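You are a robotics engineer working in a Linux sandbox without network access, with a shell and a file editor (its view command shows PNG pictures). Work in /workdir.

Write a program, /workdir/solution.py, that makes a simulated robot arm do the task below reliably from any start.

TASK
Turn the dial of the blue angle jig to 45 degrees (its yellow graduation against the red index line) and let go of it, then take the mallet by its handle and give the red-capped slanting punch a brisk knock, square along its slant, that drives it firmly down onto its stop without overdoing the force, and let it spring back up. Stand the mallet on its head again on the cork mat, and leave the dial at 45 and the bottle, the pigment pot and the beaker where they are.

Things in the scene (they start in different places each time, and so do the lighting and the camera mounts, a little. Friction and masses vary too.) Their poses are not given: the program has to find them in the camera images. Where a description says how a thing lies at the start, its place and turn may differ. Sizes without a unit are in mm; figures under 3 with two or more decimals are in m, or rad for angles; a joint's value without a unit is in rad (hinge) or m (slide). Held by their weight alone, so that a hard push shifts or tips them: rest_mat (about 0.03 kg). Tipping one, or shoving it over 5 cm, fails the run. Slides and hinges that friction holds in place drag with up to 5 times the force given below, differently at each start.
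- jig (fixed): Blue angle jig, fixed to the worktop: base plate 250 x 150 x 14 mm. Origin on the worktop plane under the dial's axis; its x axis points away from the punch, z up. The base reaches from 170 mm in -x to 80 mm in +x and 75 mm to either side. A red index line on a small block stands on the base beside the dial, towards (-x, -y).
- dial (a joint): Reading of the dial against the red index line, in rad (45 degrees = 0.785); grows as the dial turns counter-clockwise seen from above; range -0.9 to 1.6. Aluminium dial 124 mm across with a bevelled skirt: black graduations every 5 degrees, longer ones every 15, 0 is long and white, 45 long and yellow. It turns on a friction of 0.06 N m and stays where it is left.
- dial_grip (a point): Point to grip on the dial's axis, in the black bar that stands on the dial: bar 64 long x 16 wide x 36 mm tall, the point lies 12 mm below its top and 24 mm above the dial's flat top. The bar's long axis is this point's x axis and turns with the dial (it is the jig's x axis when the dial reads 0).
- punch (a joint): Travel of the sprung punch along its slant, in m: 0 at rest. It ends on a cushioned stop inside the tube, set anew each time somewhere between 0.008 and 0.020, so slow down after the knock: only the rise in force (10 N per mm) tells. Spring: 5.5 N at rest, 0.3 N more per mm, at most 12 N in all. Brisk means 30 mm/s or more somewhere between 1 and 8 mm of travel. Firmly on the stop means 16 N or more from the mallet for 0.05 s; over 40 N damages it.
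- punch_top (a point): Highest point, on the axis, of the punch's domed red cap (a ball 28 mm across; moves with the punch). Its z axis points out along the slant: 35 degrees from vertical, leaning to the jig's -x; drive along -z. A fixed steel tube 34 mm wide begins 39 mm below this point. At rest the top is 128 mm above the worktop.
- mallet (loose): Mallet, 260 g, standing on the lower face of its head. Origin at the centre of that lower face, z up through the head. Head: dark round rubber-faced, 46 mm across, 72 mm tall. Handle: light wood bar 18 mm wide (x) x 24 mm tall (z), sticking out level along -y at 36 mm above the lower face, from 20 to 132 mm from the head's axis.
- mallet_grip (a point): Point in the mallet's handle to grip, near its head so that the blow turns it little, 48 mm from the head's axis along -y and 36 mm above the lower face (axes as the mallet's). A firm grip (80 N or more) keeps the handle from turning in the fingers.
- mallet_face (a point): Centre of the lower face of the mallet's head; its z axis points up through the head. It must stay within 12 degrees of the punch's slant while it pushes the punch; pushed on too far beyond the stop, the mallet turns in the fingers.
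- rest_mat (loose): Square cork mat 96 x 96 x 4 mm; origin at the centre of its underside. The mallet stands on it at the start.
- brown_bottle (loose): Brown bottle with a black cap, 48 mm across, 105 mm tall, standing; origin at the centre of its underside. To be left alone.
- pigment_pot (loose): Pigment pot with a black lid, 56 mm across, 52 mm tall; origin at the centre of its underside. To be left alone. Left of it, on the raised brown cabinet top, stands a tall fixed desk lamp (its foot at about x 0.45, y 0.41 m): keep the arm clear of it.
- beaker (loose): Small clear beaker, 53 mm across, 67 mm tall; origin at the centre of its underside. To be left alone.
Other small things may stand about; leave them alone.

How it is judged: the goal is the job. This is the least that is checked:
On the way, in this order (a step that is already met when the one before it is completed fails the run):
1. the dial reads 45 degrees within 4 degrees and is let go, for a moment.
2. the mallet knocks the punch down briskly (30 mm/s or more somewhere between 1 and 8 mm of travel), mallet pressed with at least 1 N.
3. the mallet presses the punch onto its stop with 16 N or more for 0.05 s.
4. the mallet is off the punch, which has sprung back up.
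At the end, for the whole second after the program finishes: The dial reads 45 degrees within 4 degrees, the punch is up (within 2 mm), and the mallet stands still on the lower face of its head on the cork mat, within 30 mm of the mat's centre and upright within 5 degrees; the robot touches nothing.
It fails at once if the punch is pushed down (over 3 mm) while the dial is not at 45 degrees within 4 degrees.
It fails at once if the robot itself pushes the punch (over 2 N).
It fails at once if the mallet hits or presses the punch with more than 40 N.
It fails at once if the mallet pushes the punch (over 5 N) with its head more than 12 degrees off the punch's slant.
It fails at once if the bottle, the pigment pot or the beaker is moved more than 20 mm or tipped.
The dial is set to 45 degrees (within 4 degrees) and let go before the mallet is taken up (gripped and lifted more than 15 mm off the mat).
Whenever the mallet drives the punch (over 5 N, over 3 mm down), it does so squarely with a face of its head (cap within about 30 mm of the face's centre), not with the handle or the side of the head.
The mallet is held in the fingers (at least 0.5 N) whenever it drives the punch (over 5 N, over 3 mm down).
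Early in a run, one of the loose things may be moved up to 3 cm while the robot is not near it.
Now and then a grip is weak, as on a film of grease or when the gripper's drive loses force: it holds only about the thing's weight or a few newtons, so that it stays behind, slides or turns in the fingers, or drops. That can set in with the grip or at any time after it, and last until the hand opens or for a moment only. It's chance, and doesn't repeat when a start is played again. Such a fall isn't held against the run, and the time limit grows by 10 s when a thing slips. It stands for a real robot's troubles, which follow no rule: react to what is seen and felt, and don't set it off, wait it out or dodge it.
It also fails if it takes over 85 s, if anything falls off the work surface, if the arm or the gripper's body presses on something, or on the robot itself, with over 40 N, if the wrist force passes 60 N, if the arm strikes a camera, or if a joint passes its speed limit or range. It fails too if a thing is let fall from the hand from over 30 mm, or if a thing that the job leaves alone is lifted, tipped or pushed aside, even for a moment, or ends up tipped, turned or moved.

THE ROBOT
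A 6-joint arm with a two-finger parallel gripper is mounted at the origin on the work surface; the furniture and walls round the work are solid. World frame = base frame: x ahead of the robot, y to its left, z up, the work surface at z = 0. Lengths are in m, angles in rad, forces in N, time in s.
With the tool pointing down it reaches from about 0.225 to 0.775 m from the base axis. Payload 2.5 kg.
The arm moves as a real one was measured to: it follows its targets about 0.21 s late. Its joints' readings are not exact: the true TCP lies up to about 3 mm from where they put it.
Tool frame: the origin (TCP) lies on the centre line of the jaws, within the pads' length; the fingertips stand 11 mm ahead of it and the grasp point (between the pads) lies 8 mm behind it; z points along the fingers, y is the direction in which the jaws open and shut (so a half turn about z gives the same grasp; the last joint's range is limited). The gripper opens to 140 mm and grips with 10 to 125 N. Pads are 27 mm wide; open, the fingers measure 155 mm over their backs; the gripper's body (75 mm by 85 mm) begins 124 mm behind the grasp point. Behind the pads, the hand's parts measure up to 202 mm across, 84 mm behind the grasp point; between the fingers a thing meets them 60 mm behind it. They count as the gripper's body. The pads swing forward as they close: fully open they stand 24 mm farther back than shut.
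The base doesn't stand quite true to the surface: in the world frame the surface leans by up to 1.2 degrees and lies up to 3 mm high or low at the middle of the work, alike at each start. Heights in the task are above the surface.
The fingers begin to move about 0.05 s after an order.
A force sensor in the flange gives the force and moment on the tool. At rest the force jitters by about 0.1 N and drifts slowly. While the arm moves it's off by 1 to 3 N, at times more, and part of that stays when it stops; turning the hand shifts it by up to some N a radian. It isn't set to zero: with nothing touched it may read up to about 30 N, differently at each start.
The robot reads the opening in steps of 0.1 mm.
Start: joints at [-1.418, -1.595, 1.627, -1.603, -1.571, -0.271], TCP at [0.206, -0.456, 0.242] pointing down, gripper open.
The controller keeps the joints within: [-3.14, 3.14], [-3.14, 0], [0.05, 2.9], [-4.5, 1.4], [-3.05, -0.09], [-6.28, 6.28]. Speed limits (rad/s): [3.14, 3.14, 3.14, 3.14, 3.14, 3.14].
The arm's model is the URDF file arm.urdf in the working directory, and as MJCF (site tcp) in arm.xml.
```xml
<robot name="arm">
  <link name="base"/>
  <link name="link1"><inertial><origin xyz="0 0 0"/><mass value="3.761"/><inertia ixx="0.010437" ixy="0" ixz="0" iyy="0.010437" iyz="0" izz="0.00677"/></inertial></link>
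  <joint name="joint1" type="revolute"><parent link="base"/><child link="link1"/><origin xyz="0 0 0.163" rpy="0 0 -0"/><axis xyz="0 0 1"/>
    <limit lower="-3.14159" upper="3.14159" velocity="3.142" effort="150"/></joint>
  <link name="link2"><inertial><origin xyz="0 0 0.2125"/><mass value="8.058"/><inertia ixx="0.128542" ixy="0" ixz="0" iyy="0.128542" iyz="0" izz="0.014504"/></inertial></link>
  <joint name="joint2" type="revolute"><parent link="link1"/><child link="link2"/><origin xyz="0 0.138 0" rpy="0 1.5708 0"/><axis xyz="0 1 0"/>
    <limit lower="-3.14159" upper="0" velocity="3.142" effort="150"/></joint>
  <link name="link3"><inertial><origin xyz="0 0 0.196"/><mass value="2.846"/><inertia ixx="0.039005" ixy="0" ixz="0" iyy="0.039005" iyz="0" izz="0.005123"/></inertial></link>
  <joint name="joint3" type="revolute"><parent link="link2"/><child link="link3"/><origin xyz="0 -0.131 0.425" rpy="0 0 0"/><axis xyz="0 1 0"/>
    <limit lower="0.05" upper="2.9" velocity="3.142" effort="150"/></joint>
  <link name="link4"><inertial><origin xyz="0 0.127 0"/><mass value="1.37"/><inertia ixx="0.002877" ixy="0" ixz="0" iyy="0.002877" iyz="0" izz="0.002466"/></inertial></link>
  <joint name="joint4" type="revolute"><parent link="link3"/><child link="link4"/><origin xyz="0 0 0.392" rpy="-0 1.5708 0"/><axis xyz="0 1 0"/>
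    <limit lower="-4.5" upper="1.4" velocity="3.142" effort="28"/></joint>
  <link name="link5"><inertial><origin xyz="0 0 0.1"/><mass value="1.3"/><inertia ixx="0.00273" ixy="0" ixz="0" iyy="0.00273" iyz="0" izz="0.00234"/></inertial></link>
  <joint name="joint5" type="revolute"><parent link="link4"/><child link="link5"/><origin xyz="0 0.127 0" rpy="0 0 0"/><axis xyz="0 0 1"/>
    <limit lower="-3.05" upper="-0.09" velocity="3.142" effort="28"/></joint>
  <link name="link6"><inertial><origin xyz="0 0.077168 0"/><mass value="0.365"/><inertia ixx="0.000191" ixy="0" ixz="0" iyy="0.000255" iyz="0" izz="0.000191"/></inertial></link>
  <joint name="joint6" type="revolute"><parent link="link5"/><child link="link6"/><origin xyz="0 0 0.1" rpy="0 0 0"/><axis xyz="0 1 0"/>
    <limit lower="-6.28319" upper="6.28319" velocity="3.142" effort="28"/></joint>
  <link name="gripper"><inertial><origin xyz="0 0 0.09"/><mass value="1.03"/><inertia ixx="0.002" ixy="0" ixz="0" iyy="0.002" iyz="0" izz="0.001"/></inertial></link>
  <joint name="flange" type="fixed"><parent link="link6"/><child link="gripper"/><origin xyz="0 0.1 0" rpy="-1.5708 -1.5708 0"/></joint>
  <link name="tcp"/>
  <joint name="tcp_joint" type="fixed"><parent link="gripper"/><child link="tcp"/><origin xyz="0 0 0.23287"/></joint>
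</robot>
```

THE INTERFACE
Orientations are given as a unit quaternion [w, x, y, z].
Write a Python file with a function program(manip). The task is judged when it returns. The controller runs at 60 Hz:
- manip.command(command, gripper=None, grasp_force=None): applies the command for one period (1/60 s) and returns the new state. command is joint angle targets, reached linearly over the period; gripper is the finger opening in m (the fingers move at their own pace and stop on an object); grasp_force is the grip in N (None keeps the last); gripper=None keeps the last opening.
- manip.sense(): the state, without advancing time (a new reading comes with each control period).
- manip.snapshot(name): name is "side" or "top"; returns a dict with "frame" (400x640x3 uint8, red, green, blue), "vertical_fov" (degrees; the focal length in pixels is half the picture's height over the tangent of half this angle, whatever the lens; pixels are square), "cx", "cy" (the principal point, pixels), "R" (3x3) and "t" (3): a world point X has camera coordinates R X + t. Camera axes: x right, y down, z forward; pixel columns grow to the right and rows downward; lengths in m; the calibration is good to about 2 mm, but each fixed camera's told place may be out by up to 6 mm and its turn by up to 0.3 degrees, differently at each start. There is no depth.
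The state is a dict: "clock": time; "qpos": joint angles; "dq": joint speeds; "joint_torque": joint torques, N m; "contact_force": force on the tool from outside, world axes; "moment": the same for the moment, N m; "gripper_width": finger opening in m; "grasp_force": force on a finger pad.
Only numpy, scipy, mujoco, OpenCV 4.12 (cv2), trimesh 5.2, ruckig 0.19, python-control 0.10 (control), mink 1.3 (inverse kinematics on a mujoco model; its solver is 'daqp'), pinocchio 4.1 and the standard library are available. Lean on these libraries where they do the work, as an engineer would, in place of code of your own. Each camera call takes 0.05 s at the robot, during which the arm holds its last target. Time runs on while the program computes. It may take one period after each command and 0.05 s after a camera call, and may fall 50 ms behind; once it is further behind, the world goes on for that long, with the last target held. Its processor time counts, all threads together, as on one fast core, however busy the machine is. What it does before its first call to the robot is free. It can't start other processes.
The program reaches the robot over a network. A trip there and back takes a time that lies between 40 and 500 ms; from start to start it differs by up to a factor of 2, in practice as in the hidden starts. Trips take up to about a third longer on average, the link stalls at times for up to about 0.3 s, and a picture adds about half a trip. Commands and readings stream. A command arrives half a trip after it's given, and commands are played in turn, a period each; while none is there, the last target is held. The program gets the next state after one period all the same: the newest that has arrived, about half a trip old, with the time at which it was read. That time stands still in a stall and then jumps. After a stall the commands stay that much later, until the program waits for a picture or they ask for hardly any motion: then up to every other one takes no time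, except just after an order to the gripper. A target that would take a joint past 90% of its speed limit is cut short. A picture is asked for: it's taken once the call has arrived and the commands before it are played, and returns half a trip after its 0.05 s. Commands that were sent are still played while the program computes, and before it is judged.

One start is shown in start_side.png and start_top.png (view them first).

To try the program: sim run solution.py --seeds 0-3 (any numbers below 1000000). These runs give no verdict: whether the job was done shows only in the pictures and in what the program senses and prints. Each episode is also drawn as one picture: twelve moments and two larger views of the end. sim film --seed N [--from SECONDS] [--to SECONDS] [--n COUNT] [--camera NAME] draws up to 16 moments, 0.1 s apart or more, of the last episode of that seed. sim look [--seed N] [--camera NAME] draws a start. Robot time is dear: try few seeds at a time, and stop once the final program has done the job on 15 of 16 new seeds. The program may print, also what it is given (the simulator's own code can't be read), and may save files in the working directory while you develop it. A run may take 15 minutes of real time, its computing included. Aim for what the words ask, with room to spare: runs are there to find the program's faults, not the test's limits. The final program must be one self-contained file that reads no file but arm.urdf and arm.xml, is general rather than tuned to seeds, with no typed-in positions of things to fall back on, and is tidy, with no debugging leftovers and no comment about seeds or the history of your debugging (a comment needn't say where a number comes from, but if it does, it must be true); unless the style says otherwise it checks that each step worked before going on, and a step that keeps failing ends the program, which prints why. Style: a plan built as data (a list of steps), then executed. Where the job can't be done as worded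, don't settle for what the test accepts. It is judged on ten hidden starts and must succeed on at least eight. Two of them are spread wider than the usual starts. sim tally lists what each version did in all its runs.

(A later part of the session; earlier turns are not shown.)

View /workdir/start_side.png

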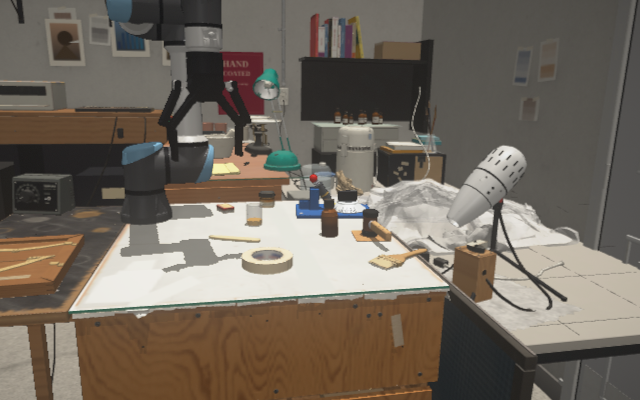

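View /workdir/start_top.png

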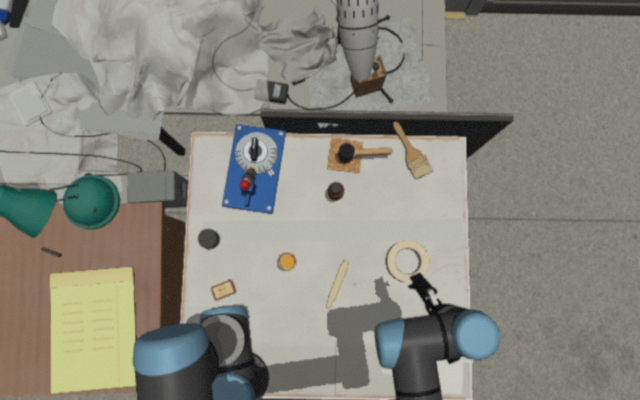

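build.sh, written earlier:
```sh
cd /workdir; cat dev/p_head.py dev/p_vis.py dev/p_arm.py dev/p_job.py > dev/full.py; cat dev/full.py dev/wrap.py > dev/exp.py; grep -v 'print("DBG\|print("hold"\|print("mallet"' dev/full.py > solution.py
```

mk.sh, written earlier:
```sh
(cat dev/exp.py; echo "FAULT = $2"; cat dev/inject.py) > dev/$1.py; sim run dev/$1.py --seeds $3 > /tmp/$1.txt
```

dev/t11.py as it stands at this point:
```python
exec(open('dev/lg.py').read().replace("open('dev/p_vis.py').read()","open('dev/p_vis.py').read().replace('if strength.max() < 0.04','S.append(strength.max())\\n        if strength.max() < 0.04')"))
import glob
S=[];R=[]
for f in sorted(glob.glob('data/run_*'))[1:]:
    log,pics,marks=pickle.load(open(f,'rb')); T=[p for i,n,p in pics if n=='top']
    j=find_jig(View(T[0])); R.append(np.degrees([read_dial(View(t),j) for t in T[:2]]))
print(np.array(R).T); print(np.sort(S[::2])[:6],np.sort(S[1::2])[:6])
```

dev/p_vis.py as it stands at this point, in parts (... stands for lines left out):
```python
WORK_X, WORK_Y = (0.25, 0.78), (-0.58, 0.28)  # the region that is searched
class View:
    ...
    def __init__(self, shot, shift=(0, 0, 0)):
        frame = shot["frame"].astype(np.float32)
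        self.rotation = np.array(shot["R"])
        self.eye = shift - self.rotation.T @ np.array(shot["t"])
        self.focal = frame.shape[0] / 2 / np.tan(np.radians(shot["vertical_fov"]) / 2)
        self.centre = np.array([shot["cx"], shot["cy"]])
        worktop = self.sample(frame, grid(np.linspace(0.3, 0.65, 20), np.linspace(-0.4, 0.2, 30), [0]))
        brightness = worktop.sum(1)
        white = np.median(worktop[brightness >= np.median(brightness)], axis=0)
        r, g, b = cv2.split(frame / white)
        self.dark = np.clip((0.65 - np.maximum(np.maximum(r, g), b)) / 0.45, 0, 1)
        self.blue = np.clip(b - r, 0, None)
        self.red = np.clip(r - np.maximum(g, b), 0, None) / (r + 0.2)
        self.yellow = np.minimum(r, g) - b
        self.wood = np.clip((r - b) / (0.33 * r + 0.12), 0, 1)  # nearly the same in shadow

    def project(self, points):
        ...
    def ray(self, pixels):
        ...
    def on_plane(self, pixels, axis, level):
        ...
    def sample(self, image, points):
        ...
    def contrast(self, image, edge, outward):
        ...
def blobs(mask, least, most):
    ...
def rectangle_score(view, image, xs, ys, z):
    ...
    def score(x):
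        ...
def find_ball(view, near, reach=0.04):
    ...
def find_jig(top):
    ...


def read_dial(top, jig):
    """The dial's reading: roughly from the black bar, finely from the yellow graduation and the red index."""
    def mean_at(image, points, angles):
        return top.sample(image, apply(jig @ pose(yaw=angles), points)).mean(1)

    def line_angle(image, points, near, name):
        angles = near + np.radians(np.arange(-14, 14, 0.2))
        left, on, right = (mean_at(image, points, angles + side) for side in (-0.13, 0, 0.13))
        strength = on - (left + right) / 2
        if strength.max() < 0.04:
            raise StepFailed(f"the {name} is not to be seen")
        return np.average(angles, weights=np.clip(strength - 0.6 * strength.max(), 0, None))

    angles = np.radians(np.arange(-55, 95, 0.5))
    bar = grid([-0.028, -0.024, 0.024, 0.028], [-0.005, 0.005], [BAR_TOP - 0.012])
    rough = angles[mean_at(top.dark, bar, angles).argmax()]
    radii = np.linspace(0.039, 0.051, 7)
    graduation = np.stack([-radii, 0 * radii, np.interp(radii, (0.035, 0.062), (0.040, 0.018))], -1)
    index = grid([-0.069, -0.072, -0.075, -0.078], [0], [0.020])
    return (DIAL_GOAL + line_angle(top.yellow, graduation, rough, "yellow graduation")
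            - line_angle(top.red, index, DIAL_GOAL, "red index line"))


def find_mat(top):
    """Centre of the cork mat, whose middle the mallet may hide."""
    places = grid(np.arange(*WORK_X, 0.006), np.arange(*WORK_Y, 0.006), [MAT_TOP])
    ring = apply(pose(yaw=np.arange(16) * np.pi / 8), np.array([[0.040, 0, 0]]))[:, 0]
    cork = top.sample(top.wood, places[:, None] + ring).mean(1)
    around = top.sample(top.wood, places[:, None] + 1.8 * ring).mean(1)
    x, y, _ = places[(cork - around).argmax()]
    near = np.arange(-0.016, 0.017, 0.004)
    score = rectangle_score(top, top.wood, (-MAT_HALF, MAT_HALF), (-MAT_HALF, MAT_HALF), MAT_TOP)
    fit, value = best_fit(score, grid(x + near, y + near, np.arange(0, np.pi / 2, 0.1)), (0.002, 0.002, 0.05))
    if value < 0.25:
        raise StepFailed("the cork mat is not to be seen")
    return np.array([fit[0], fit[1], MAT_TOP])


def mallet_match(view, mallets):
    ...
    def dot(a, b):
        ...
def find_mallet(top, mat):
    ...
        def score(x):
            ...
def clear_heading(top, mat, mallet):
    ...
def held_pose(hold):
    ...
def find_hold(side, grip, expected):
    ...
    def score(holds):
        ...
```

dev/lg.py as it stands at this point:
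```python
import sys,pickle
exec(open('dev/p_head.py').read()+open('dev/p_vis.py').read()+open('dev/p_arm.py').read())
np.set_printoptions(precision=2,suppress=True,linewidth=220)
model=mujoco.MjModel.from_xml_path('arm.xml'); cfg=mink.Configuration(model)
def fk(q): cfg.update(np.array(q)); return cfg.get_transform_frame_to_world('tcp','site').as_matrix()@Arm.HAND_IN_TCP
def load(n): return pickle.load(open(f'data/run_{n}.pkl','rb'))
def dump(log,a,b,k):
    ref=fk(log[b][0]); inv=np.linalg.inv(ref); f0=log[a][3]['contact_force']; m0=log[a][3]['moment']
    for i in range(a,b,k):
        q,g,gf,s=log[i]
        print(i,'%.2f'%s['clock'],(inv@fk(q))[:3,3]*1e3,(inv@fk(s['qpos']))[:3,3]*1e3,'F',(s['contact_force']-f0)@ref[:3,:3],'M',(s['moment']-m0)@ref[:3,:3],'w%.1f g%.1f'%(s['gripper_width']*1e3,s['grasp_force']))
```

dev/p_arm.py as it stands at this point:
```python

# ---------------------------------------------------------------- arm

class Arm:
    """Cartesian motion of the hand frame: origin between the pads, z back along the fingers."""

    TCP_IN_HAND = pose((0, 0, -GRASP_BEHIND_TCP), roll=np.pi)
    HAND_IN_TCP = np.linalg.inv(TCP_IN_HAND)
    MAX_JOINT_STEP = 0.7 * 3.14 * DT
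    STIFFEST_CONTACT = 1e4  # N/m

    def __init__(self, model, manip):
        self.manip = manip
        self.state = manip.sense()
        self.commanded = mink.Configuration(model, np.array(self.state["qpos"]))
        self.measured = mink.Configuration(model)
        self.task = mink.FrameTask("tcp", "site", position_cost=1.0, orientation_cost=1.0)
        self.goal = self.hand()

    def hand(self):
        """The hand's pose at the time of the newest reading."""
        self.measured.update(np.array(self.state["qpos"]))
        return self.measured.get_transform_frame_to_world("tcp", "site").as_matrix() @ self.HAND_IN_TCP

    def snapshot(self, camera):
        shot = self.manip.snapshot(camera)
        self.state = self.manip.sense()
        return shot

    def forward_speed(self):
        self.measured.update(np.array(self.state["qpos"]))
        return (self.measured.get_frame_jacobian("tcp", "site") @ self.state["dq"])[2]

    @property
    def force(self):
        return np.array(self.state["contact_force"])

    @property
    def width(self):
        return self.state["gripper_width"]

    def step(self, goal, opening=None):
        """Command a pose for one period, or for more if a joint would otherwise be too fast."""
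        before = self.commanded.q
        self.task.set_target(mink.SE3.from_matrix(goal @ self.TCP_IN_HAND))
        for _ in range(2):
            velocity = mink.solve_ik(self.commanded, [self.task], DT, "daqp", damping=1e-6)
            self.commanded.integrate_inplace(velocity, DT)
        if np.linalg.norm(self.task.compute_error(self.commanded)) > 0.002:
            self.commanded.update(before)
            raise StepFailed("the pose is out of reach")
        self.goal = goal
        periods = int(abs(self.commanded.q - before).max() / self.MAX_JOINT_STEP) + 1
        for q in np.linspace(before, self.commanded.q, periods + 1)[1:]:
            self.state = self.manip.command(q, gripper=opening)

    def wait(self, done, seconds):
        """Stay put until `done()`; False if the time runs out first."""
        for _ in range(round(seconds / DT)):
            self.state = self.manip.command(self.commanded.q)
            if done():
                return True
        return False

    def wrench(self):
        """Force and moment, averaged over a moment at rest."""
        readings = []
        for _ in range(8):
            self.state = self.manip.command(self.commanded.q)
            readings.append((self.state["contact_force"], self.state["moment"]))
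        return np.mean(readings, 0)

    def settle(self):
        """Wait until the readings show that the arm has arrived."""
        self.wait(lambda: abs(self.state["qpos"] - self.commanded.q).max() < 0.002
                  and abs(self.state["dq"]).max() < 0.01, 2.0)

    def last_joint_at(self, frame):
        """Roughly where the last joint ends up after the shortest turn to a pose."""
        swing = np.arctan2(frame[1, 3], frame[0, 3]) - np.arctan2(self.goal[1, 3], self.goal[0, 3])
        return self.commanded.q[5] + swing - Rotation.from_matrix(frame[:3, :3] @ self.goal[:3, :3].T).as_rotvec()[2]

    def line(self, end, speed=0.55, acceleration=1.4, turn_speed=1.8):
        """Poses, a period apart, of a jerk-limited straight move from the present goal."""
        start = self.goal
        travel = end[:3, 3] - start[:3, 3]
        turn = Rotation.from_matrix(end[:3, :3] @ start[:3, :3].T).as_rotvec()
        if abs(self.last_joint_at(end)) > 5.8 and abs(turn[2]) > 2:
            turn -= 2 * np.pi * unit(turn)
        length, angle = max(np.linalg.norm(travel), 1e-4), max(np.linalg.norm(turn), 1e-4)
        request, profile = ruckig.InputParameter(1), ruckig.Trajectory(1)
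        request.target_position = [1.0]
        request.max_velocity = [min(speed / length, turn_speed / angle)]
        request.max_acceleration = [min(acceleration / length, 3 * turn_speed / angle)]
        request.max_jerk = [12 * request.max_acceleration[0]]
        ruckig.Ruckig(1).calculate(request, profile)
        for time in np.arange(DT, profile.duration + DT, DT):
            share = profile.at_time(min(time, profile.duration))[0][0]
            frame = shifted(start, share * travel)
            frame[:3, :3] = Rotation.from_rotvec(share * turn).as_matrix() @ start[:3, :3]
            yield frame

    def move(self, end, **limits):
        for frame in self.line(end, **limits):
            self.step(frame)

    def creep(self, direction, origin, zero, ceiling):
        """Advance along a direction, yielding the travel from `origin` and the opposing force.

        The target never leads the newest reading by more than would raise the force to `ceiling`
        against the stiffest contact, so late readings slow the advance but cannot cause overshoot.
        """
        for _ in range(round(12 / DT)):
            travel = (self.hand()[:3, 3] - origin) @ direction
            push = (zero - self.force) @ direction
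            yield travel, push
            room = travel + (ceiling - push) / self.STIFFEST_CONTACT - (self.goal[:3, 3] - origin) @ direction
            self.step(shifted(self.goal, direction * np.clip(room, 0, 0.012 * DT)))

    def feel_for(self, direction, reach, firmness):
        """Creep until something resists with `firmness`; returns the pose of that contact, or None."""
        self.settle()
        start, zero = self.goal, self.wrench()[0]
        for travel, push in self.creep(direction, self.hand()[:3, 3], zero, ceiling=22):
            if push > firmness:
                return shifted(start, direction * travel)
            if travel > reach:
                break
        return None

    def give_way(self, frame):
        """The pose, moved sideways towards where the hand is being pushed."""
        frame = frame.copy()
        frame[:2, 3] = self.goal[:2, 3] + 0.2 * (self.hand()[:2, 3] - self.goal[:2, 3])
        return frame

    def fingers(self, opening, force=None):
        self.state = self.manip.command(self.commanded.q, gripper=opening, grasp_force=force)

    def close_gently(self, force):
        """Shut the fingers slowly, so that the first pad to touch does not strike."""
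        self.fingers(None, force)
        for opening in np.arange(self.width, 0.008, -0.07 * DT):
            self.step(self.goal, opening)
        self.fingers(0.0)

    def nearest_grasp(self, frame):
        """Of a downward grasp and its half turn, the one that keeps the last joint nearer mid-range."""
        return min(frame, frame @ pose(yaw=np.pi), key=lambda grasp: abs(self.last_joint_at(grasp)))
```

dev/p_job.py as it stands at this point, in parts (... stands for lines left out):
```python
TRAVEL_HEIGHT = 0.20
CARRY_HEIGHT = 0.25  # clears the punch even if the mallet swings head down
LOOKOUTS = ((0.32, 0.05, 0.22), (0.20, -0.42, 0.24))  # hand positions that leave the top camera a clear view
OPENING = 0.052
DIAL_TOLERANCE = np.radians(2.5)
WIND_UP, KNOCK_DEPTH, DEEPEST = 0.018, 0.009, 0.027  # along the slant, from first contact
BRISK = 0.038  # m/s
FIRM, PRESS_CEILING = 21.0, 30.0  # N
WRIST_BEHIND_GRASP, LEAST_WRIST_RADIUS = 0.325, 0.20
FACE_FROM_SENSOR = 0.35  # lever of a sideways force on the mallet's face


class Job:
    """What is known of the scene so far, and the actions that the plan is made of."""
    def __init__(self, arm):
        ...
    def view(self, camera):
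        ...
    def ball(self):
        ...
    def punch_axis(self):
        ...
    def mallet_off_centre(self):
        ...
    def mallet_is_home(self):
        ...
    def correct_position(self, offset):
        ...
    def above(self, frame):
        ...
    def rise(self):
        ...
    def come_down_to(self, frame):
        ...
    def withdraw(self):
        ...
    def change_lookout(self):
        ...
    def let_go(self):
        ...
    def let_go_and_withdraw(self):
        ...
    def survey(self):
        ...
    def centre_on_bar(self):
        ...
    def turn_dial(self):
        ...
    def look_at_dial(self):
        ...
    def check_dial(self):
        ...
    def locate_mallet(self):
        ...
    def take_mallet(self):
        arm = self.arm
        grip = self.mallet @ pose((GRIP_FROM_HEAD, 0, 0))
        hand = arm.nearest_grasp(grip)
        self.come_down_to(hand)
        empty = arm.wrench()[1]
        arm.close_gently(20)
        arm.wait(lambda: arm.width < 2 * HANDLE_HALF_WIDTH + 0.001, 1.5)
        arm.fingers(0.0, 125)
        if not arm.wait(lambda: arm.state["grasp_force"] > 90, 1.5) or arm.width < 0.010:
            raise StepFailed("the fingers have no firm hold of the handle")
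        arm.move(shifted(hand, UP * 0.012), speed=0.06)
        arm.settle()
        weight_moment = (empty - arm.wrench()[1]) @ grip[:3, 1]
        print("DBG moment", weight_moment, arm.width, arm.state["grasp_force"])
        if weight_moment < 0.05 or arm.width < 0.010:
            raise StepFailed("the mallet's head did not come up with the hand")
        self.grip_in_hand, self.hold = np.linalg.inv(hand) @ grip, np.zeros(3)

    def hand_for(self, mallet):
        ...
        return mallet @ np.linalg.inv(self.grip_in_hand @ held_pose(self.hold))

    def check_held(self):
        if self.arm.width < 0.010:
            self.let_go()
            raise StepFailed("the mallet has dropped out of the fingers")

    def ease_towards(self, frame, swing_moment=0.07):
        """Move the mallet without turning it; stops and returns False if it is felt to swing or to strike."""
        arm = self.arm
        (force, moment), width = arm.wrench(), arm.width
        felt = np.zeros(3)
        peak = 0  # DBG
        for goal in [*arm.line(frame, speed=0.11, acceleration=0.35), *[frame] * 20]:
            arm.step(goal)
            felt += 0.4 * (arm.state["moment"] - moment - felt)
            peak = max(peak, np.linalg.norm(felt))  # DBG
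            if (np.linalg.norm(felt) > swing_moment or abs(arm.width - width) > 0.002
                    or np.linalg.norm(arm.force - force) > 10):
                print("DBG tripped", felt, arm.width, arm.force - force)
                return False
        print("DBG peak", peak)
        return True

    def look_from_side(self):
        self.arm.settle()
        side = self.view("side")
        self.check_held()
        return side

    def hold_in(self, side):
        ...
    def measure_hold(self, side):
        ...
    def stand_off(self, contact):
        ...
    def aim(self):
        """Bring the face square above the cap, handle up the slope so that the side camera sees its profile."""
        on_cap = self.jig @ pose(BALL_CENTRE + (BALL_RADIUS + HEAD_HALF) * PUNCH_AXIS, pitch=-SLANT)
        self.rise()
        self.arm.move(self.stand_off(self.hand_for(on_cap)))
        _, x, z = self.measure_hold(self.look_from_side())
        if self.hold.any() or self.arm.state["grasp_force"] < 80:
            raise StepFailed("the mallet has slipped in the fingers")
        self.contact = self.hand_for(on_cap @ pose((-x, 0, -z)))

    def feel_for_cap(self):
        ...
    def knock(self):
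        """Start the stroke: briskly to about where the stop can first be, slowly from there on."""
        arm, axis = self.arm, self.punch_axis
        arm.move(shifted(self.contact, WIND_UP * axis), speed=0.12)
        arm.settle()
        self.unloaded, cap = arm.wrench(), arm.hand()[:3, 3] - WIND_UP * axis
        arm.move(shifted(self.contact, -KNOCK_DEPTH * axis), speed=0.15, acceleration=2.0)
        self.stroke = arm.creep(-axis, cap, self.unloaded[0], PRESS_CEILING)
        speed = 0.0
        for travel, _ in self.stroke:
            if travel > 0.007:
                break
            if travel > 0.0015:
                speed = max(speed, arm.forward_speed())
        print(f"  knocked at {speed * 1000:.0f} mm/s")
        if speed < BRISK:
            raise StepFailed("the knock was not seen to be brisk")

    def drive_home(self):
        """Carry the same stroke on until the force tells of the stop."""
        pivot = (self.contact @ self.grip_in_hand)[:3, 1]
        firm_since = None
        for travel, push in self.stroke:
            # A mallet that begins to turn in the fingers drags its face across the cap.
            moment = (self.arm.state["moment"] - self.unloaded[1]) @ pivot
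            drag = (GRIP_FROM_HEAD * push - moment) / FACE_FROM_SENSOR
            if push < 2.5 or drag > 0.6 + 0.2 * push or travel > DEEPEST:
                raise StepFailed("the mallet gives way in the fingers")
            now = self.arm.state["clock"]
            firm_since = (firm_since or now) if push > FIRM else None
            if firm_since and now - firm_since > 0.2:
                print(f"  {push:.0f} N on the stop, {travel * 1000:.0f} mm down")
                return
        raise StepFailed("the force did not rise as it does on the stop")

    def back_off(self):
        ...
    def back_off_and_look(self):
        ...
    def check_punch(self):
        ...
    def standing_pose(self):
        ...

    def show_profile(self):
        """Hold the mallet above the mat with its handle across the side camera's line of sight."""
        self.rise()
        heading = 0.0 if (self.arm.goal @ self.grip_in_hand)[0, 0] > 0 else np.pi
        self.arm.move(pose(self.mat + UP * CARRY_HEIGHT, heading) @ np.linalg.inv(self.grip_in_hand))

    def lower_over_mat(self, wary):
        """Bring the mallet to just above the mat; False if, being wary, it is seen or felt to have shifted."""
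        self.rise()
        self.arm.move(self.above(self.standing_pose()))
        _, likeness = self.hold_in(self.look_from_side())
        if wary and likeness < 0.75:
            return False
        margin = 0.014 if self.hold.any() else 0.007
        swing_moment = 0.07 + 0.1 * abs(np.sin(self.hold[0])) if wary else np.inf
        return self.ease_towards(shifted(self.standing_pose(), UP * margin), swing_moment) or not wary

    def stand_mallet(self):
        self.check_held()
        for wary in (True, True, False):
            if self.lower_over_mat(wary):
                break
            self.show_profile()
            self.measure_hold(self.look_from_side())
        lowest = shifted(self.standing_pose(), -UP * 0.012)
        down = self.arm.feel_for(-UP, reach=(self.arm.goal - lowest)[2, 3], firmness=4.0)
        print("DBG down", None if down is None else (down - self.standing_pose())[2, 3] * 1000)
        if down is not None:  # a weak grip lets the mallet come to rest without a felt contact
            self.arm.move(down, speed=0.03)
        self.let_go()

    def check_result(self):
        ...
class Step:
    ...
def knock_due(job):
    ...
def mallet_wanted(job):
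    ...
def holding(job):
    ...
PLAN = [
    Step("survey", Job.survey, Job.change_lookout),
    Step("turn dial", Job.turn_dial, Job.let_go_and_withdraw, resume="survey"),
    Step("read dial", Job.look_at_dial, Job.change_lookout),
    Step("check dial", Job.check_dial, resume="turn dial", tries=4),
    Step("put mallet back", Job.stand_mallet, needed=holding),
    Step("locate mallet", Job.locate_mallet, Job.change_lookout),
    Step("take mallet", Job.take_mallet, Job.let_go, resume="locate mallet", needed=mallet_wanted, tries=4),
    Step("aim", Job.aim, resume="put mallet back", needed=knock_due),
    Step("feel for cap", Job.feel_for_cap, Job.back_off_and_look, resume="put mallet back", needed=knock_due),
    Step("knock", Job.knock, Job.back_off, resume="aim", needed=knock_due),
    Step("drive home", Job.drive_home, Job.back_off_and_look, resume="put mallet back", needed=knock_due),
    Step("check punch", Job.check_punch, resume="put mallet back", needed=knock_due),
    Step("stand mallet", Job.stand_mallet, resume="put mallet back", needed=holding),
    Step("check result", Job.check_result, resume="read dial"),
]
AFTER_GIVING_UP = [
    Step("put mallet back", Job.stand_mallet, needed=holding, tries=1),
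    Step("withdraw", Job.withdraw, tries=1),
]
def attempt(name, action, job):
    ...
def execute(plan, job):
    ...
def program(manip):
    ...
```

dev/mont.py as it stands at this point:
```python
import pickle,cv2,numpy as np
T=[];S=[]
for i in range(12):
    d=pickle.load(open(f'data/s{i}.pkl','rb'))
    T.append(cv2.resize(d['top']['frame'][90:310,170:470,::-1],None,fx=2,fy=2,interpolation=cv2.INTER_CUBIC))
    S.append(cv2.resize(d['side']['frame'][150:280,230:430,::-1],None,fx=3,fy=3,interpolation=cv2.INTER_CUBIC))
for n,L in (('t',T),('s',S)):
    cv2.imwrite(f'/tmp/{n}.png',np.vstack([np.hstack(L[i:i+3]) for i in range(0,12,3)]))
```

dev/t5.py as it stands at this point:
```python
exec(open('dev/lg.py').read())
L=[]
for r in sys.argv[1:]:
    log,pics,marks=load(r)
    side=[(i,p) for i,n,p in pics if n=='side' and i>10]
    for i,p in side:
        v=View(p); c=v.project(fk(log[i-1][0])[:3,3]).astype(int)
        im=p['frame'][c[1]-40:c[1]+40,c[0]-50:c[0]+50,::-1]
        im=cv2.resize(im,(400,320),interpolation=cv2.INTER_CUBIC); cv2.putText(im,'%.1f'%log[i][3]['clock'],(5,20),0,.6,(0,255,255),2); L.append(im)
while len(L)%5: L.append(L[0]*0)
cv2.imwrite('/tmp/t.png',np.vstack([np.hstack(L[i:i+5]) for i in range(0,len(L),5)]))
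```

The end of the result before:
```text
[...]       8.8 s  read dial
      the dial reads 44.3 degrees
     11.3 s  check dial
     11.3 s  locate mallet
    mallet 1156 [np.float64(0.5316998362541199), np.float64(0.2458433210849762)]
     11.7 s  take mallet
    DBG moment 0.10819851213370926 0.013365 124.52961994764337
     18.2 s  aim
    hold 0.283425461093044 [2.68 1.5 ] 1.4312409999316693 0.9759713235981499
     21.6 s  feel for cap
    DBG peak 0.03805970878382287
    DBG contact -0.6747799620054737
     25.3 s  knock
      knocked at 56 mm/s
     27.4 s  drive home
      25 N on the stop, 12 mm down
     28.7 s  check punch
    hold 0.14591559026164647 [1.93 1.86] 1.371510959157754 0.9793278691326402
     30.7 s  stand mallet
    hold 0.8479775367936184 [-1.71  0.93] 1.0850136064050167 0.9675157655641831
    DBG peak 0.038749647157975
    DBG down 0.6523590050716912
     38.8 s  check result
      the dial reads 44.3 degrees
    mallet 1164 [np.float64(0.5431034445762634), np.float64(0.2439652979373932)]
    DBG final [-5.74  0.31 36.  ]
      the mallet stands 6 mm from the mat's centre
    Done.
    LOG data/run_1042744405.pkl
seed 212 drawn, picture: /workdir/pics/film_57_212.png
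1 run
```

```bash
cd /workdir; mv data/cap_*.pkl data/s12.pkl; python - <<'E'
s=open('dev/p_vis.py').read()
s=s.replace('''        self.yellow =''','''        self.pink = r - g
        self.yellow =''')
a=s.index("    def line_angle"); b=s.index("    angles = np.radians(np.arange(-55")
s=s[:a]+'''    def line_angle(image, points, near):
        angles = near + np.radians(np.arange(-14, 14, 0.2))
        left, on, right = (mean_at(image, points, angles + side) for side in (-0.13, 0, 0.13))
        strength = on - (left + right) / 2
        if strength.max() < 0.04:
            return None
        return np.average(angles, weights=np.clip(strength - 0.6 * strength.max(), 0, None))

'''+s[b:]
a=s.index("    index = grid("); b=s.index("def find_mat")
s=s[:a]+'''    yellow = line_angle(top.yellow, graduation, rough)
    if yellow is None:
        raise StepFailed("the dial's yellow graduation is not to be seen")
    red = line_angle(top.pink, grid([-0.069, -0.072, -0.075, -0.078], [0], [0.020]), DIAL_GOAL)
    return yellow if red is None else yellow - (red - DIAL_GOAL)


'''+s[b:]
open('dev/p_vis.py','w').write(s)

s=open('dev/p_arm.py').read()
s=s.replace("self.state = self.manip.command(q, gripper=opening)","self.send(q, opening)").replace("self.state = self.manip.command(self.commanded.q, gripper=opening, grasp_force=force)","self.send(self.commanded.q, opening, force)").replace("self.state = self.manip.command(self.commanded.q)","self.send(self.commanded.q)")
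s=s.replace('''        self.goal = self.hand()

''','''        self.goal = self.hand()
        self.weakest_grip = 0.0  # since it was last reset

    def send(self, q, opening=None, force=None):
        self.state = self.manip.command(q, gripper=opening, grasp_force=force)
        self.weakest_grip = min(self.weakest_grip, self.state["grasp_force"])

''')
a=s.index("    def settle"); b=s.index("    def last_joint_at")
s=s[:a]+'''    def arrived(self):
        return abs(self.state["qpos"] - self.commanded.q).max() < 0.002 and abs(self.state["dq"]).max() < 0.01

    def settle(self):
        self.wait(self.arrived, 2.0)

'''+s[b:]
s=s.replace('''"""Creep until something resists with `firmness`; returns the pose of that contact, or None."""
        self.settle()
''','''"""From rest in the air, creep until something resists with `firmness`; returns that pose, or None."""
''')
open('dev/p_arm.py','w').write(s)

s=open('dev/p_job.py').read()
a=s.index("    def ease_towards"); b=s.index("    def look_from_side")
s=s[:a]+'''    def ease_towards(self, frame, swing_moment=0.07):
        """Move the mallet without turning it; stops and returns False if it is felt to swing or to touch."""
        arm = self.arm
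        (force, moment), width = arm.wrench(), arm.width
        felt = np.zeros(3)
        for goal in [*arm.line(frame, speed=0.11, acceleration=0.35), *[frame] * round(2 / DT)]:
            arm.step(goal)
            felt += 0.4 * (arm.state["moment"] - moment - felt)
            if (np.linalg.norm(felt) > swing_moment or abs(arm.width - width) > 0.002
                    or np.linalg.norm(arm.force - force) > 10):
                print("DBG tripped", felt, arm.width, arm.force - force)
                return False
            if goal is frame and arm.arrived():
                break
        return True

'''+s[b:]
s=s.replace('''        if self.hold.any() or self.arm.state["grasp_force"] < 80:
            raise StepFailed("the mallet has slipped in the fingers")
''','''        self.arm.weakest_grip = self.arm.state["grasp_force"]
        if self.hold.any() or self.arm.weakest_grip < FIRM_GRIP:
            raise StepFailed("the mallet is no longer held firm and level")
''').replace('''arm.hand()[:3, 3] - WIND_UP * axis
''','''arm.hand()[:3, 3] - WIND_UP * axis
        if arm.weakest_grip < FIRM_GRIP:
            raise StepFailed("the grip has faltered since the mallet was last looked at")
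''').replace("FIRM, PRESS_CEILING = 21.0, 30.0  # N","FIRM_GRIP, FIRM_PRESS, PRESS_CEILING = 80.0, 21.0, 30.0  # N").replace("push > FIRM else","push > FIRM_PRESS else").replace('["grasp_force"] > 90','["grasp_force"] > FIRM_GRIP')
a=s.index("    def lower_over_mat"); b=s.index("    def stand_mallet")
s=s[:a]+'''    def lower_over_mat(self, wary):
        """Bring the mallet to rest just above the mat; False if, being wary, it is seen or felt to have shifted."""
        arm = self.arm
        self.rise()
        arm.move(self.above(self.standing_pose()))
        seen, likeness = self.hold_in(self.look_from_side())
        if wary and likeness < 0.75:
            return False
        pitch, _, z = seen - self.hold
        hangs_lower = np.clip(-z - GRIP_FROM_HEAD * pitch, 0, 0.015)
        margin = (0.012 if self.hold.any() else 0.007) + hangs_lower
        swing_moment = 0.07 + 0.1 * abs(np.sin(self.hold[0])) if wary else np.inf
        if self.ease_towards(shifted(self.standing_pose(), UP * margin), swing_moment):
            return True
        arm.move(shifted(arm.hand(), UP * 0.008))
        arm.settle()
        return not wary

'''+s[b:]
s=s.replace('''            self.show_profile()
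            self.measure_hold(self.look_from_side())
''','''            self.show_profile()
            self.hold = self.measure_hold(self.look_from_side())
''')
open('dev/p_job.py','w').write(s)
E
sh dev/build.sh; cat >> dev/t11.py <<'E'
S.clear()
for i in range(13):
    d=pickle.load(open(f'data/s{i}.pkl','rb')); v=View(d['top']); print(round(np.degrees(read_dial(v,find_jig(v))),1),end=' ')
print(np.array(S[::2]),np.array(S[1::2]))
E
python dev/t11.py; sh dev/mk.sh fb "('stand mallet', 3.6, 0.07, 0.0178)" 212;  sh dev/mk.sh fa "('none', 3.6, 0.07, 0.0178)" 210; cat /tmp/fb.txt /tmp/fa.txt
```

```text
seed 212: ran (52.76 s, 0.24 s of it while the program computed)
  peaks (forces smoothed over 0.04 s; joint_speed as a share of its limit): {'wrist_N': 23.21, 'joint_speed': 0.54}
  printed:
      0.0 s  survey
      0.7 s  turn dial
    DBG offset [-2.9748  3.556 ] {'top': array([0.0002, 0.    , 0.    ]), 'side': array([-0.0002, -0.    ,  0.0075])} -19.62215603522718
      8.8 s  read dial
      the dial reads 44.2 degrees
     11.3 s  check dial
     11.3 s  locate mallet
    mallet 1156 [np.float64(0.5313819050788879), np.float64(0.24586425721645355)]
     11.7 s  take mallet
    DBG moment 0.11340429646516863 0.013365 124.5184411889204
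     18.2 s  aim
    hold 0.2895323340377792 [2.57 1.5 ] 1.4291414926951977 0.9753722291463162
     21.6 s  feel for cap
    DBG contact -0.6651156932676525
     25.3 s  knock
      knocked at 55 mm/s
     27.4 s  drive home
      25 N on the stop, 12 mm down
     28.8 s  check punch
    hold 0.2895323340377792 [2.89 1.43] 1.4081092361794514 0.9782371991245962
     30.7 s  stand mallet
    hold 0.8624901291686025 [-0.46  1.07] 1.0894063747195653 0.9768604987487544
    DBG tripped [ 0.08   -0.0074 -0.0152] 0.01593 [1.2939 0.3037 0.4149]
    hold -3.0000000000000004 [0.39 1.11] 1.2276389303172546 0.9581512419070567
    hold -2.0000000000000004 [-0.47  0.93] 1.060730378424114 0.9989022563049875
    DBG down 2.0490316447248915
     48.0 s  check result
      the dial reads 44.3 degrees
    mallet 1161 [np.float64(0.5360167980194092), np.float64(0.248556450009346)]
    DBG final [-5.9   0.54 36.  ]
      the mallet stands 6 mm from the mat's centre
    Done.
    LOG data/run_1267576340.pkl
seed 212 drawn, picture: /workdir/pics/film_58_212.png
1 run
seed 210: ran (44.92 s, 0.29 s of it while the program computed)
  peaks (forces smoothed over 0.04 s; joint_speed as a share of its limit): {'wrist_N': 29.61, 'joint_speed': 0.47}
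  printed:
      0.0 s  survey
      0.6 s  turn dial
    DBG offset [ 2.0813 13.3591] {'top': array([-0.0021,  0.    ,  0.    ]), 'side': array([ 0.0021, -0.    , -0.0091])} -18.078449132644494
     10.5 s  read dial
      the dial reads 44.3 degrees
     12.9 s  check dial
     12.9 s  locate mallet
    mallet 1302 [np.float64(0.7307514667510986), np.float64(0.295175164937973)]
     13.2 s  take mallet
    DBG moment 0.12209698503647598 0.012555 126.94166859582765
     18.9 s  aim
    hold -1.716574538906956 [ 2. -4.] 1.4774311778093658 0.9789249734800884
     22.4 s  feel for cap
    DBG contact -0.9384923703638139
     25.9 s  knock
      knocked at 56 mm/s
     27.9 s  drive home
      24 N on the stop, 21 mm down
     31.2 s  check punch
    hold -1.716574538906956 [ 2.39 -3.82] 1.4044193921114407 0.9804637474085984
     33.1 s  stand mallet
    hold 0.5645520757005743 [ 2.57 -3.43] 1.0155128454567244 0.9908686673940015
    DBG down 6.489330374225923
     40.3 s  check result
      the dial reads 44.2 degrees
    mallet 1245 [np.float64(0.7520389080047607), np.float64(0.2939510643482208)]
    DBG final [ 5.87 -1.19 36.  ]
      the mallet stands 6 mm from the mat's centre
    Done.
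    LOG data/run_1427817970.pkl
seed 210 drawn, picture: /workdir/pics/film_59_210.png
1 run
Traceback (most recent call last):
  File "/workdir/dev/t11.py", line 6, in <module>
    j=find_jig(View(T[0])); R.append(np.degrees([read_dial(View(t),j) for t in T[:2]]))
                                                 ~~~~~~~~~^^^^^^^^^^^
  File "<string>", line 204, in read_dial
StepFailed: the dial's yellow graduation is not to be seen
```

```bash
cd /workdir; sed -i "s/sorted(glob.glob('data\/run_\*'))\[1:\]/[f for f in glob.glob('data\/run_*') if '7384205447' not in f]/" dev/t11.py; python dev/t11.py; grep -n "DBG\|seed" solution.py; sim run solution.py --seeds 300-315 > /tmp/final.txt; grep -v "^ *[0-9.]* s  \(survey\|turn\|read dial\|check dial\|locate\|take\|aim\|feel\|knock\|drive\|check punch\)\|printed\|drawn" /tmp/final.txt | sed 's/peaks.*{/{/'
```

```text
[[-16.46 -23.6    7.03 -18.08  -6.69 -16.46 -25.33 -13.1  -16.46 -19.62  -1.11  -0.94  -6.18 -22.55 -14.62   6.58  -0.94   8.28   2.62   0.07 -19.62]
 [ 44.71  44.88  44.42  44.31  44.32  44.77  44.58  44.23  44.71  44.24  44.3   44.91  44.29  44.99  44.48  43.76  44.88  44.24  44.74  44.19  44.24]]
[0.13 0.14 0.15 0.16 0.16 0.16] [0.27 0.27 0.27 0.27 0.28 0.28]
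-3.1 9.4 -14.6 7.0 -6.2 0.1 2.6 -23.6 -25.3 6.6 -6.7 -13.1 -18.1 [0.17 0.24 0.2  0.18 0.17 0.14 0.15 0.22 0.22 0.13 0.19 0.24 0.2 ] [0.3  0.32 0.27 0.32 0.34 0.29 0.27 0.3  0.29 0.3  0.29 0.31 0.28]
seed 300: ran (41.5 s, 0.15 s of it while the program computed)
  {'wrist_N': 22.7, 'joint_speed': 0.49}
      the dial reads 44.5 degrees
      knocked at 57 mm/s
      24 N on the stop, 14 mm down
     29.1 s  stand mallet
     36.9 s  check result
      the dial reads 44.6 degrees
      the mallet stands 2 mm from the mat's centre
    Done.
seed 301: ran (40.55 s, 0.16 s of it while the program computed)
  {'wrist_N': 30.56, 'joint_speed': 0.6}
      the dial reads 44.2 degrees
      knocked at 52 mm/s
      24 N on the stop, 13 mm down
     28.7 s  stand mallet
     36.2 s  check result
      the dial reads 44.2 degrees
      the mallet stands 8 mm from the mat's centre
    Done.
seed 302: ran (42.98 s, 0.24 s of it while the program computed)
  {'wrist_N': 22.29, 'joint_speed': 0.49}
      the dial reads 44.4 degrees
      knocked at 58 mm/s
      24 N on the stop, 18 mm down
     30.8 s  stand mallet
     38.4 s  check result
      the dial reads 44.3 degrees
      the mallet stands 9 mm from the mat's centre
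    Done.
seed 303: ran (39.15 s, 0.28 s of it while the program computed)
  {'wrist_N': 22.63, 'joint_speed': 0.49}
      the dial reads 44.2 degrees
      knocked at 54 mm/s
      25 N on the stop, 16 mm down
     27.8 s  stand mallet
     35.0 s  check result
      the dial reads 44.2 degrees
      the mallet stands 8 mm from the mat's centre
    Done.
seed 304: ran (49.52 s, 0.28 s of it while the program computed)
  {'wrist_N': 23.7, 'joint_speed': 0.57}
      the dial reads 45.2 degrees
      failed: the mallet's head did not come up with the hand
     16.1 s  recover
      knocked at 56 mm/s
      25 N on the stop, 16 mm down
     37.4 s  stand mallet
     45.3 s  check result
      the dial reads 45.1 degrees
      the mallet stands 8 mm from the mat's centre
    Done.
seed 305: ran (41.89 s, 0.17 s of it while the program computed)
  {'wrist_N': 22.62, 'joint_speed': 0.44}
      the dial reads 45.0 degrees
      knocked at 57 mm/s
      25 N on the stop, 20 mm down
     30.6 s  stand mallet
     37.6 s  check result
      the dial reads 45.0 degrees
      the mallet stands 7 mm from the mat's centre
    Done.
seed 306: ran (40.79 s, 0.16 s of it while the program computed)
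  {'wrist_N': 23.79, 'joint_speed': 0.59}
      the dial reads 44.5 degrees
      knocked at 54 mm/s
      26 N on the stop, 11 mm down
     28.6 s  stand mallet
     36.4 s  check result
      the dial reads 44.4 degrees
      the mallet stands 9 mm from the mat's centre
    Done.
seed 307: ran (41.19 s, 0.15 s of it while the program computed)
  {'wrist_N': 22.53, 'joint_speed': 0.57}
      the dial reads 44.5 degrees
      knocked at 57 mm/s
      25 N on the stop, 15 mm down
     29.2 s  stand mallet
     36.7 s  check result
      the dial reads 44.6 degrees
      the mallet stands 6 mm from the mat's centre
    Done.
seed 308: ran (40.41 s, 0.28 s of it while the program computed)
  {'wrist_N': 24.73, 'joint_speed': 0.5}
      the dial reads 44.5 degrees
      knocked at 55 mm/s
      25 N on the stop, 16 mm down
     28.4 s  stand mallet
     35.9 s  check result
      the dial reads 44.6 degrees
      the mallet stands 4 mm from the mat's centre
    Done.
seed 309: ran (39.38 s, 0.22 s of it while the program computed)
  {'wrist_N': 28.82, 'joint_speed': 0.5}
      the dial reads 44.2 degrees
      knocked at 54 mm/s
      24 N on the stop, 21 mm down
     28.1 s  stand mallet
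     35.2 s  check result
      the dial reads 44.2 degrees
      the mallet stands 1 mm from the mat's centre
    Done.
seed 310: ran (40.01 s, 0.23 s of it while the program computed)
  {'wrist_N': 23.23, 'joint_speed': 0.47}
      the dial reads 44.7 degrees
      knocked at 54 mm/s
      25 N on the stop, 11 mm down
     28.0 s  stand mallet
     35.7 s  check result
      the dial reads 44.7 degrees
      the mallet stands 6 mm from the mat's centre
    Done.
seed 311: ran (39.93 s, 0.28 s of it while the program computed)
  {'wrist_N': 22.63, 'joint_speed': 0.57}
      the dial reads 44.8 degrees
      knocked at 54 mm/s
      24 N on the stop, 12 mm down
     27.7 s  stand mallet
     35.2 s  check result
      the dial reads 44.7 degrees
      the mallet stands 7 mm from the mat's centre
    Done.
seed 312: ran (40.61 s, 0.18 s of it while the program computed)
  {'wrist_N': 22.08, 'joint_speed': 0.51}
      the dial reads 44.5 degrees
      knocked at 57 mm/s
      24 N on the stop, 17 mm down
     29.0 s  stand mallet
     36.5 s  check result
      the dial reads 44.5 degrees
      the mallet stands 6 mm from the mat's centre
    Done.
seed 313: ran (41.15 s, 0.28 s of it while the program computed)
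  {'wrist_N': 22.87, 'joint_speed': 0.51}
      the dial reads 44.5 degrees
      knocked at 58 mm/s
      25 N on the stop, 20 mm down
     29.6 s  stand mallet
     37.0 s  check result
      the dial reads 44.5 degrees
      the mallet stands 8 mm from the mat's centre
    Done.
seed 314: ran (39.67 s, 0.22 s of it while the program computed)
  {'wrist_N': 22.69, 'joint_speed': 0.46}
      the dial reads 44.7 degrees
      knocked at 54 mm/s
      24 N on the stop, 11 mm down
     27.7 s  stand mallet
     35.2 s  check result
      the dial reads 44.8 degrees
      the mallet stands 6 mm from the mat's centre
    Done.
seed 315: ran (41.86 s, 0.23 s of it while the program computed)
  {'wrist_N': 24.15, 'joint_speed': 0.47}
      the dial reads 44.2 degrees
      knocked at 51 mm/s
      24 N on the stop, 17 mm down
     29.8 s  stand mallet
     37.2 s  check result
      the dial reads 44.1 degrees
      the mallet stands 4 mm from the mat's centre
    Done.
16 run
```

```bash
cd /workdir; python - <<'E'
import cv2,glob,numpy as np
L=[];T=[]
for s in range(300,316):
    im=cv2.imread(sorted(glob.glob(f'pics/film_*_{s}.png'))[-1])
    a=im[85:165,90:220]; b=im[450+85:450+165,900+90:900+220]
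    p=cv2.resize(np.vstack([a,b]),None,fx=2,fy=2,interpolation=cv2.INTER_CUBIC)
    t=cv2.resize(im[790:1020,150:450],(240,184)); t=np.vstack([t,np.zeros((136,240,3),np.uint8)])
    cv2.putText(t,str(s),(10,230),0,1,(255,255,255),2); L.append(np.hstack([p,t]))
cv2.imwrite('/tmp/t.png',np.vstack([np.hstack(L[i:i+4]) for i in range(0,16,4)]))
E
sim tally solution.py | tail -20; python -m pyflakes solution.py 2>&1 | head
```

View /tmp/t.png

```text
versions 1-5: 25 runs
version 6, dev/fb.py: 1 runs, on seeds 21; peak wrist force 62 N, highest fall 0 mm, largest shift of a thing to be left alone 0 mm
version 7, dev/fc.py: 1 runs, on seeds 22; peak wrist force 23 N, highest fall 0 mm, largest shift of a thing to be left alone 0 mm
version 8, dev/fa.py: 1 runs, on seeds 20; peak wrist force 26 N, highest fall 0 mm, largest shift of a thing to be left alone 0 mm
version 9, dev/fb.py: 1 runs, on seeds 21; peak wrist force 22 N, highest fall 0 mm, largest shift of a thing to be left alone 0 mm
version 10, dev/fb.py: 1 runs, on seeds 21; peak wrist force 23 N, highest fall 1 mm, largest shift of a thing to be left alone 0 mm
version 11, dev/fa.py: 2 runs, on seeds 23-24; peak wrist force 23 N, highest fall 0 mm, largest shift of a thing to be left alone 0 mm
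version 12, solution.py: 8 runs, on seeds 100-107; peak wrist force 26 N, highest fall 0 mm, largest shift of a thing to be left alone 0 mm
version 13, solution.py: 16 runs, on seeds 200-215; peak wrist force 46 N, highest fall 0 mm, largest shift of a thing to be left alone 0 mm
version 14, dev/exp.py: 1 runs, on seeds 212; peak wrist force 23 N, highest fall 0 mm, largest shift of a thing to be left alone 0 mm
version 15, dev/fb.py: 1 runs, on seeds 212; peak wrist force 23 N, highest fall 0 mm, largest shift of a thing to be left alone 0 mm
version 16, dev/fa.py: 1 runs, on seeds 210; peak wrist force 30 N, highest fall 0 mm, largest shift of a thing to be left alone 0 mm
version 17, solution.py as it stands: 16 runs, on seeds 300-315; peak wrist force 31 N, highest fall 0 mm, largest shift of a thing to be left alone 0 mm
```

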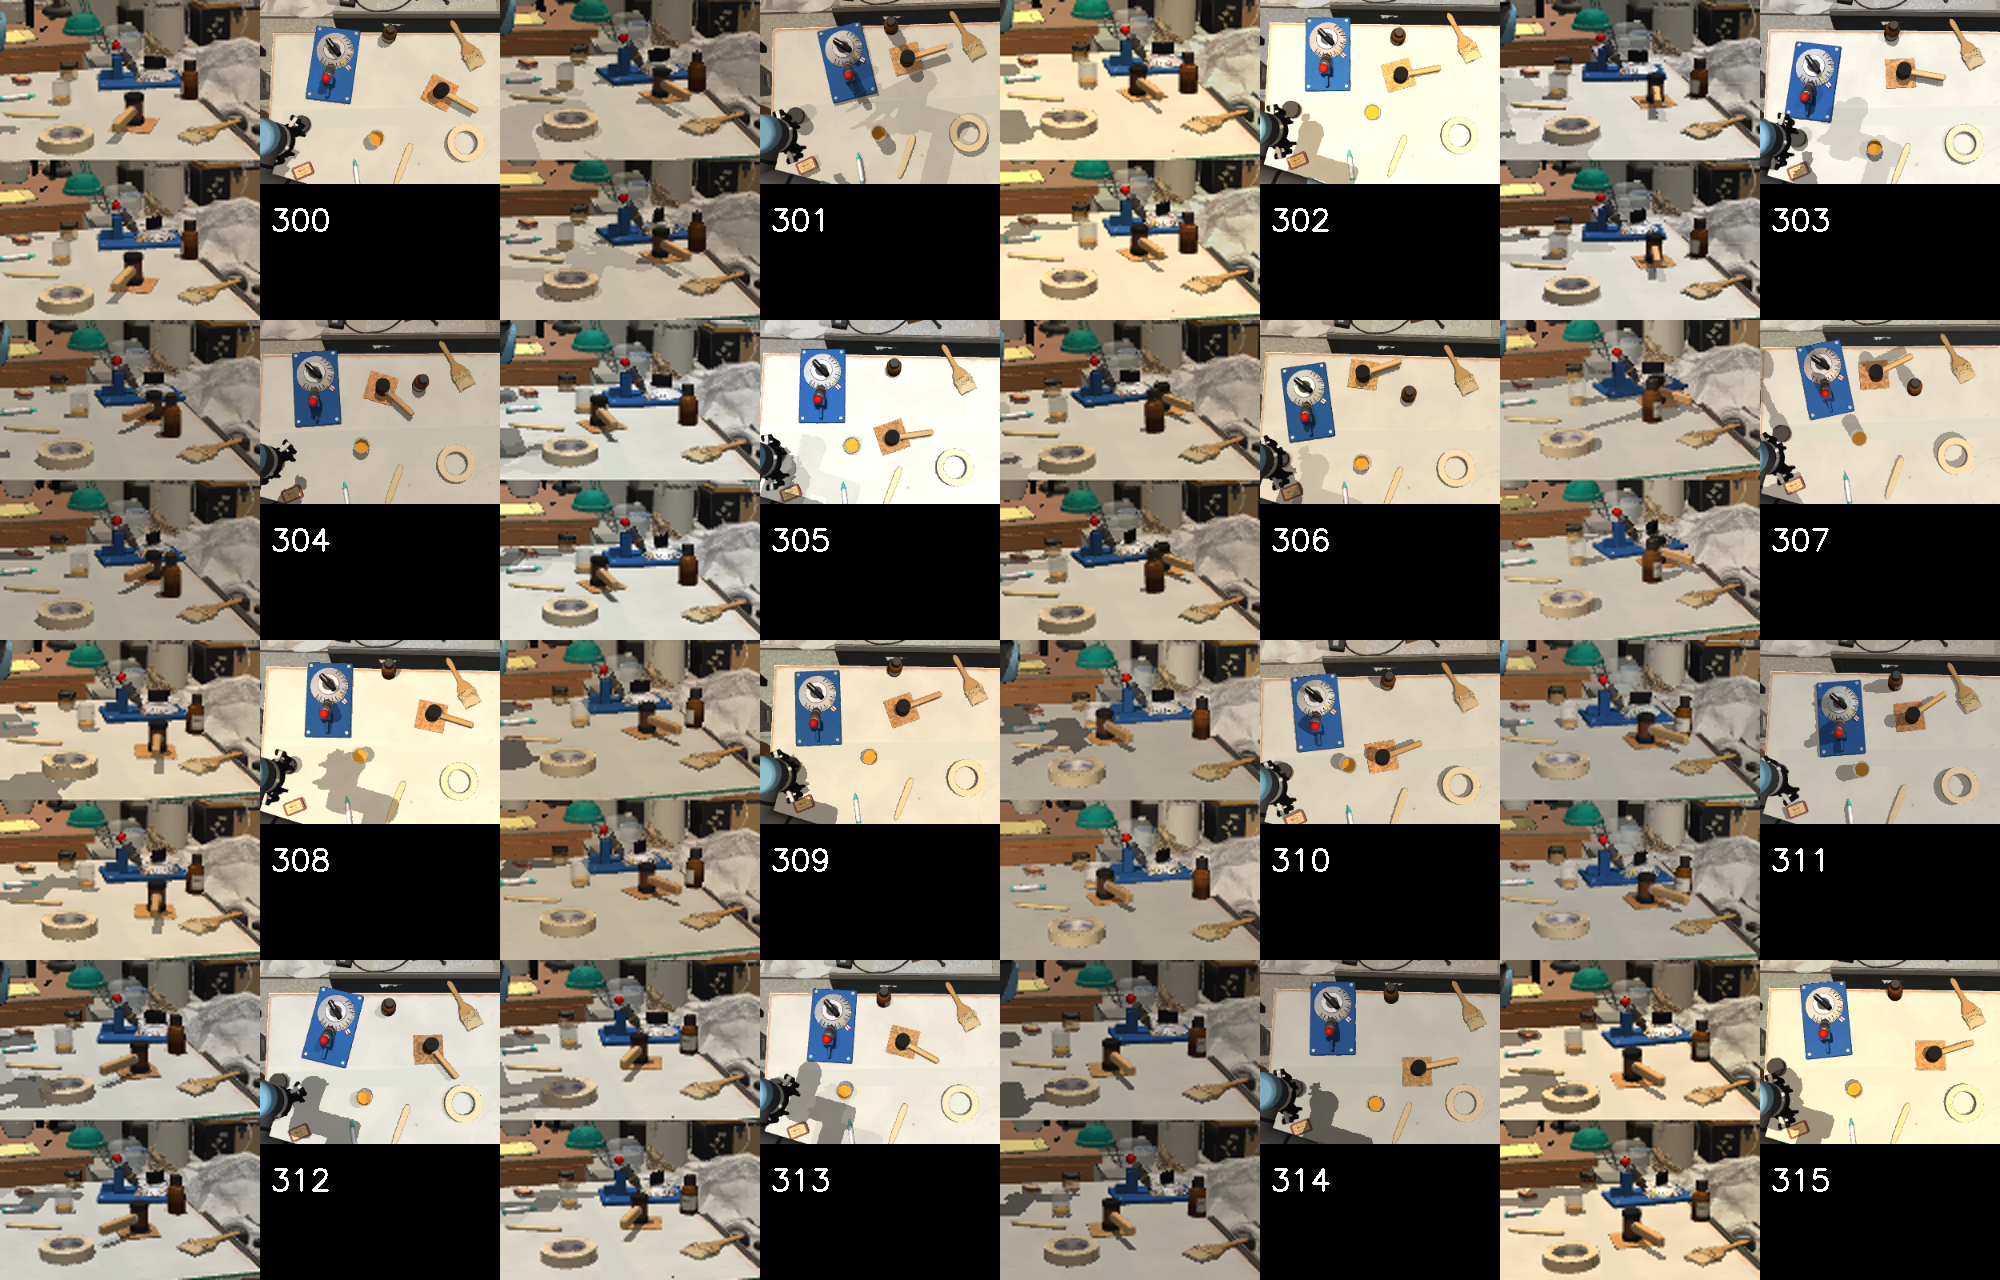

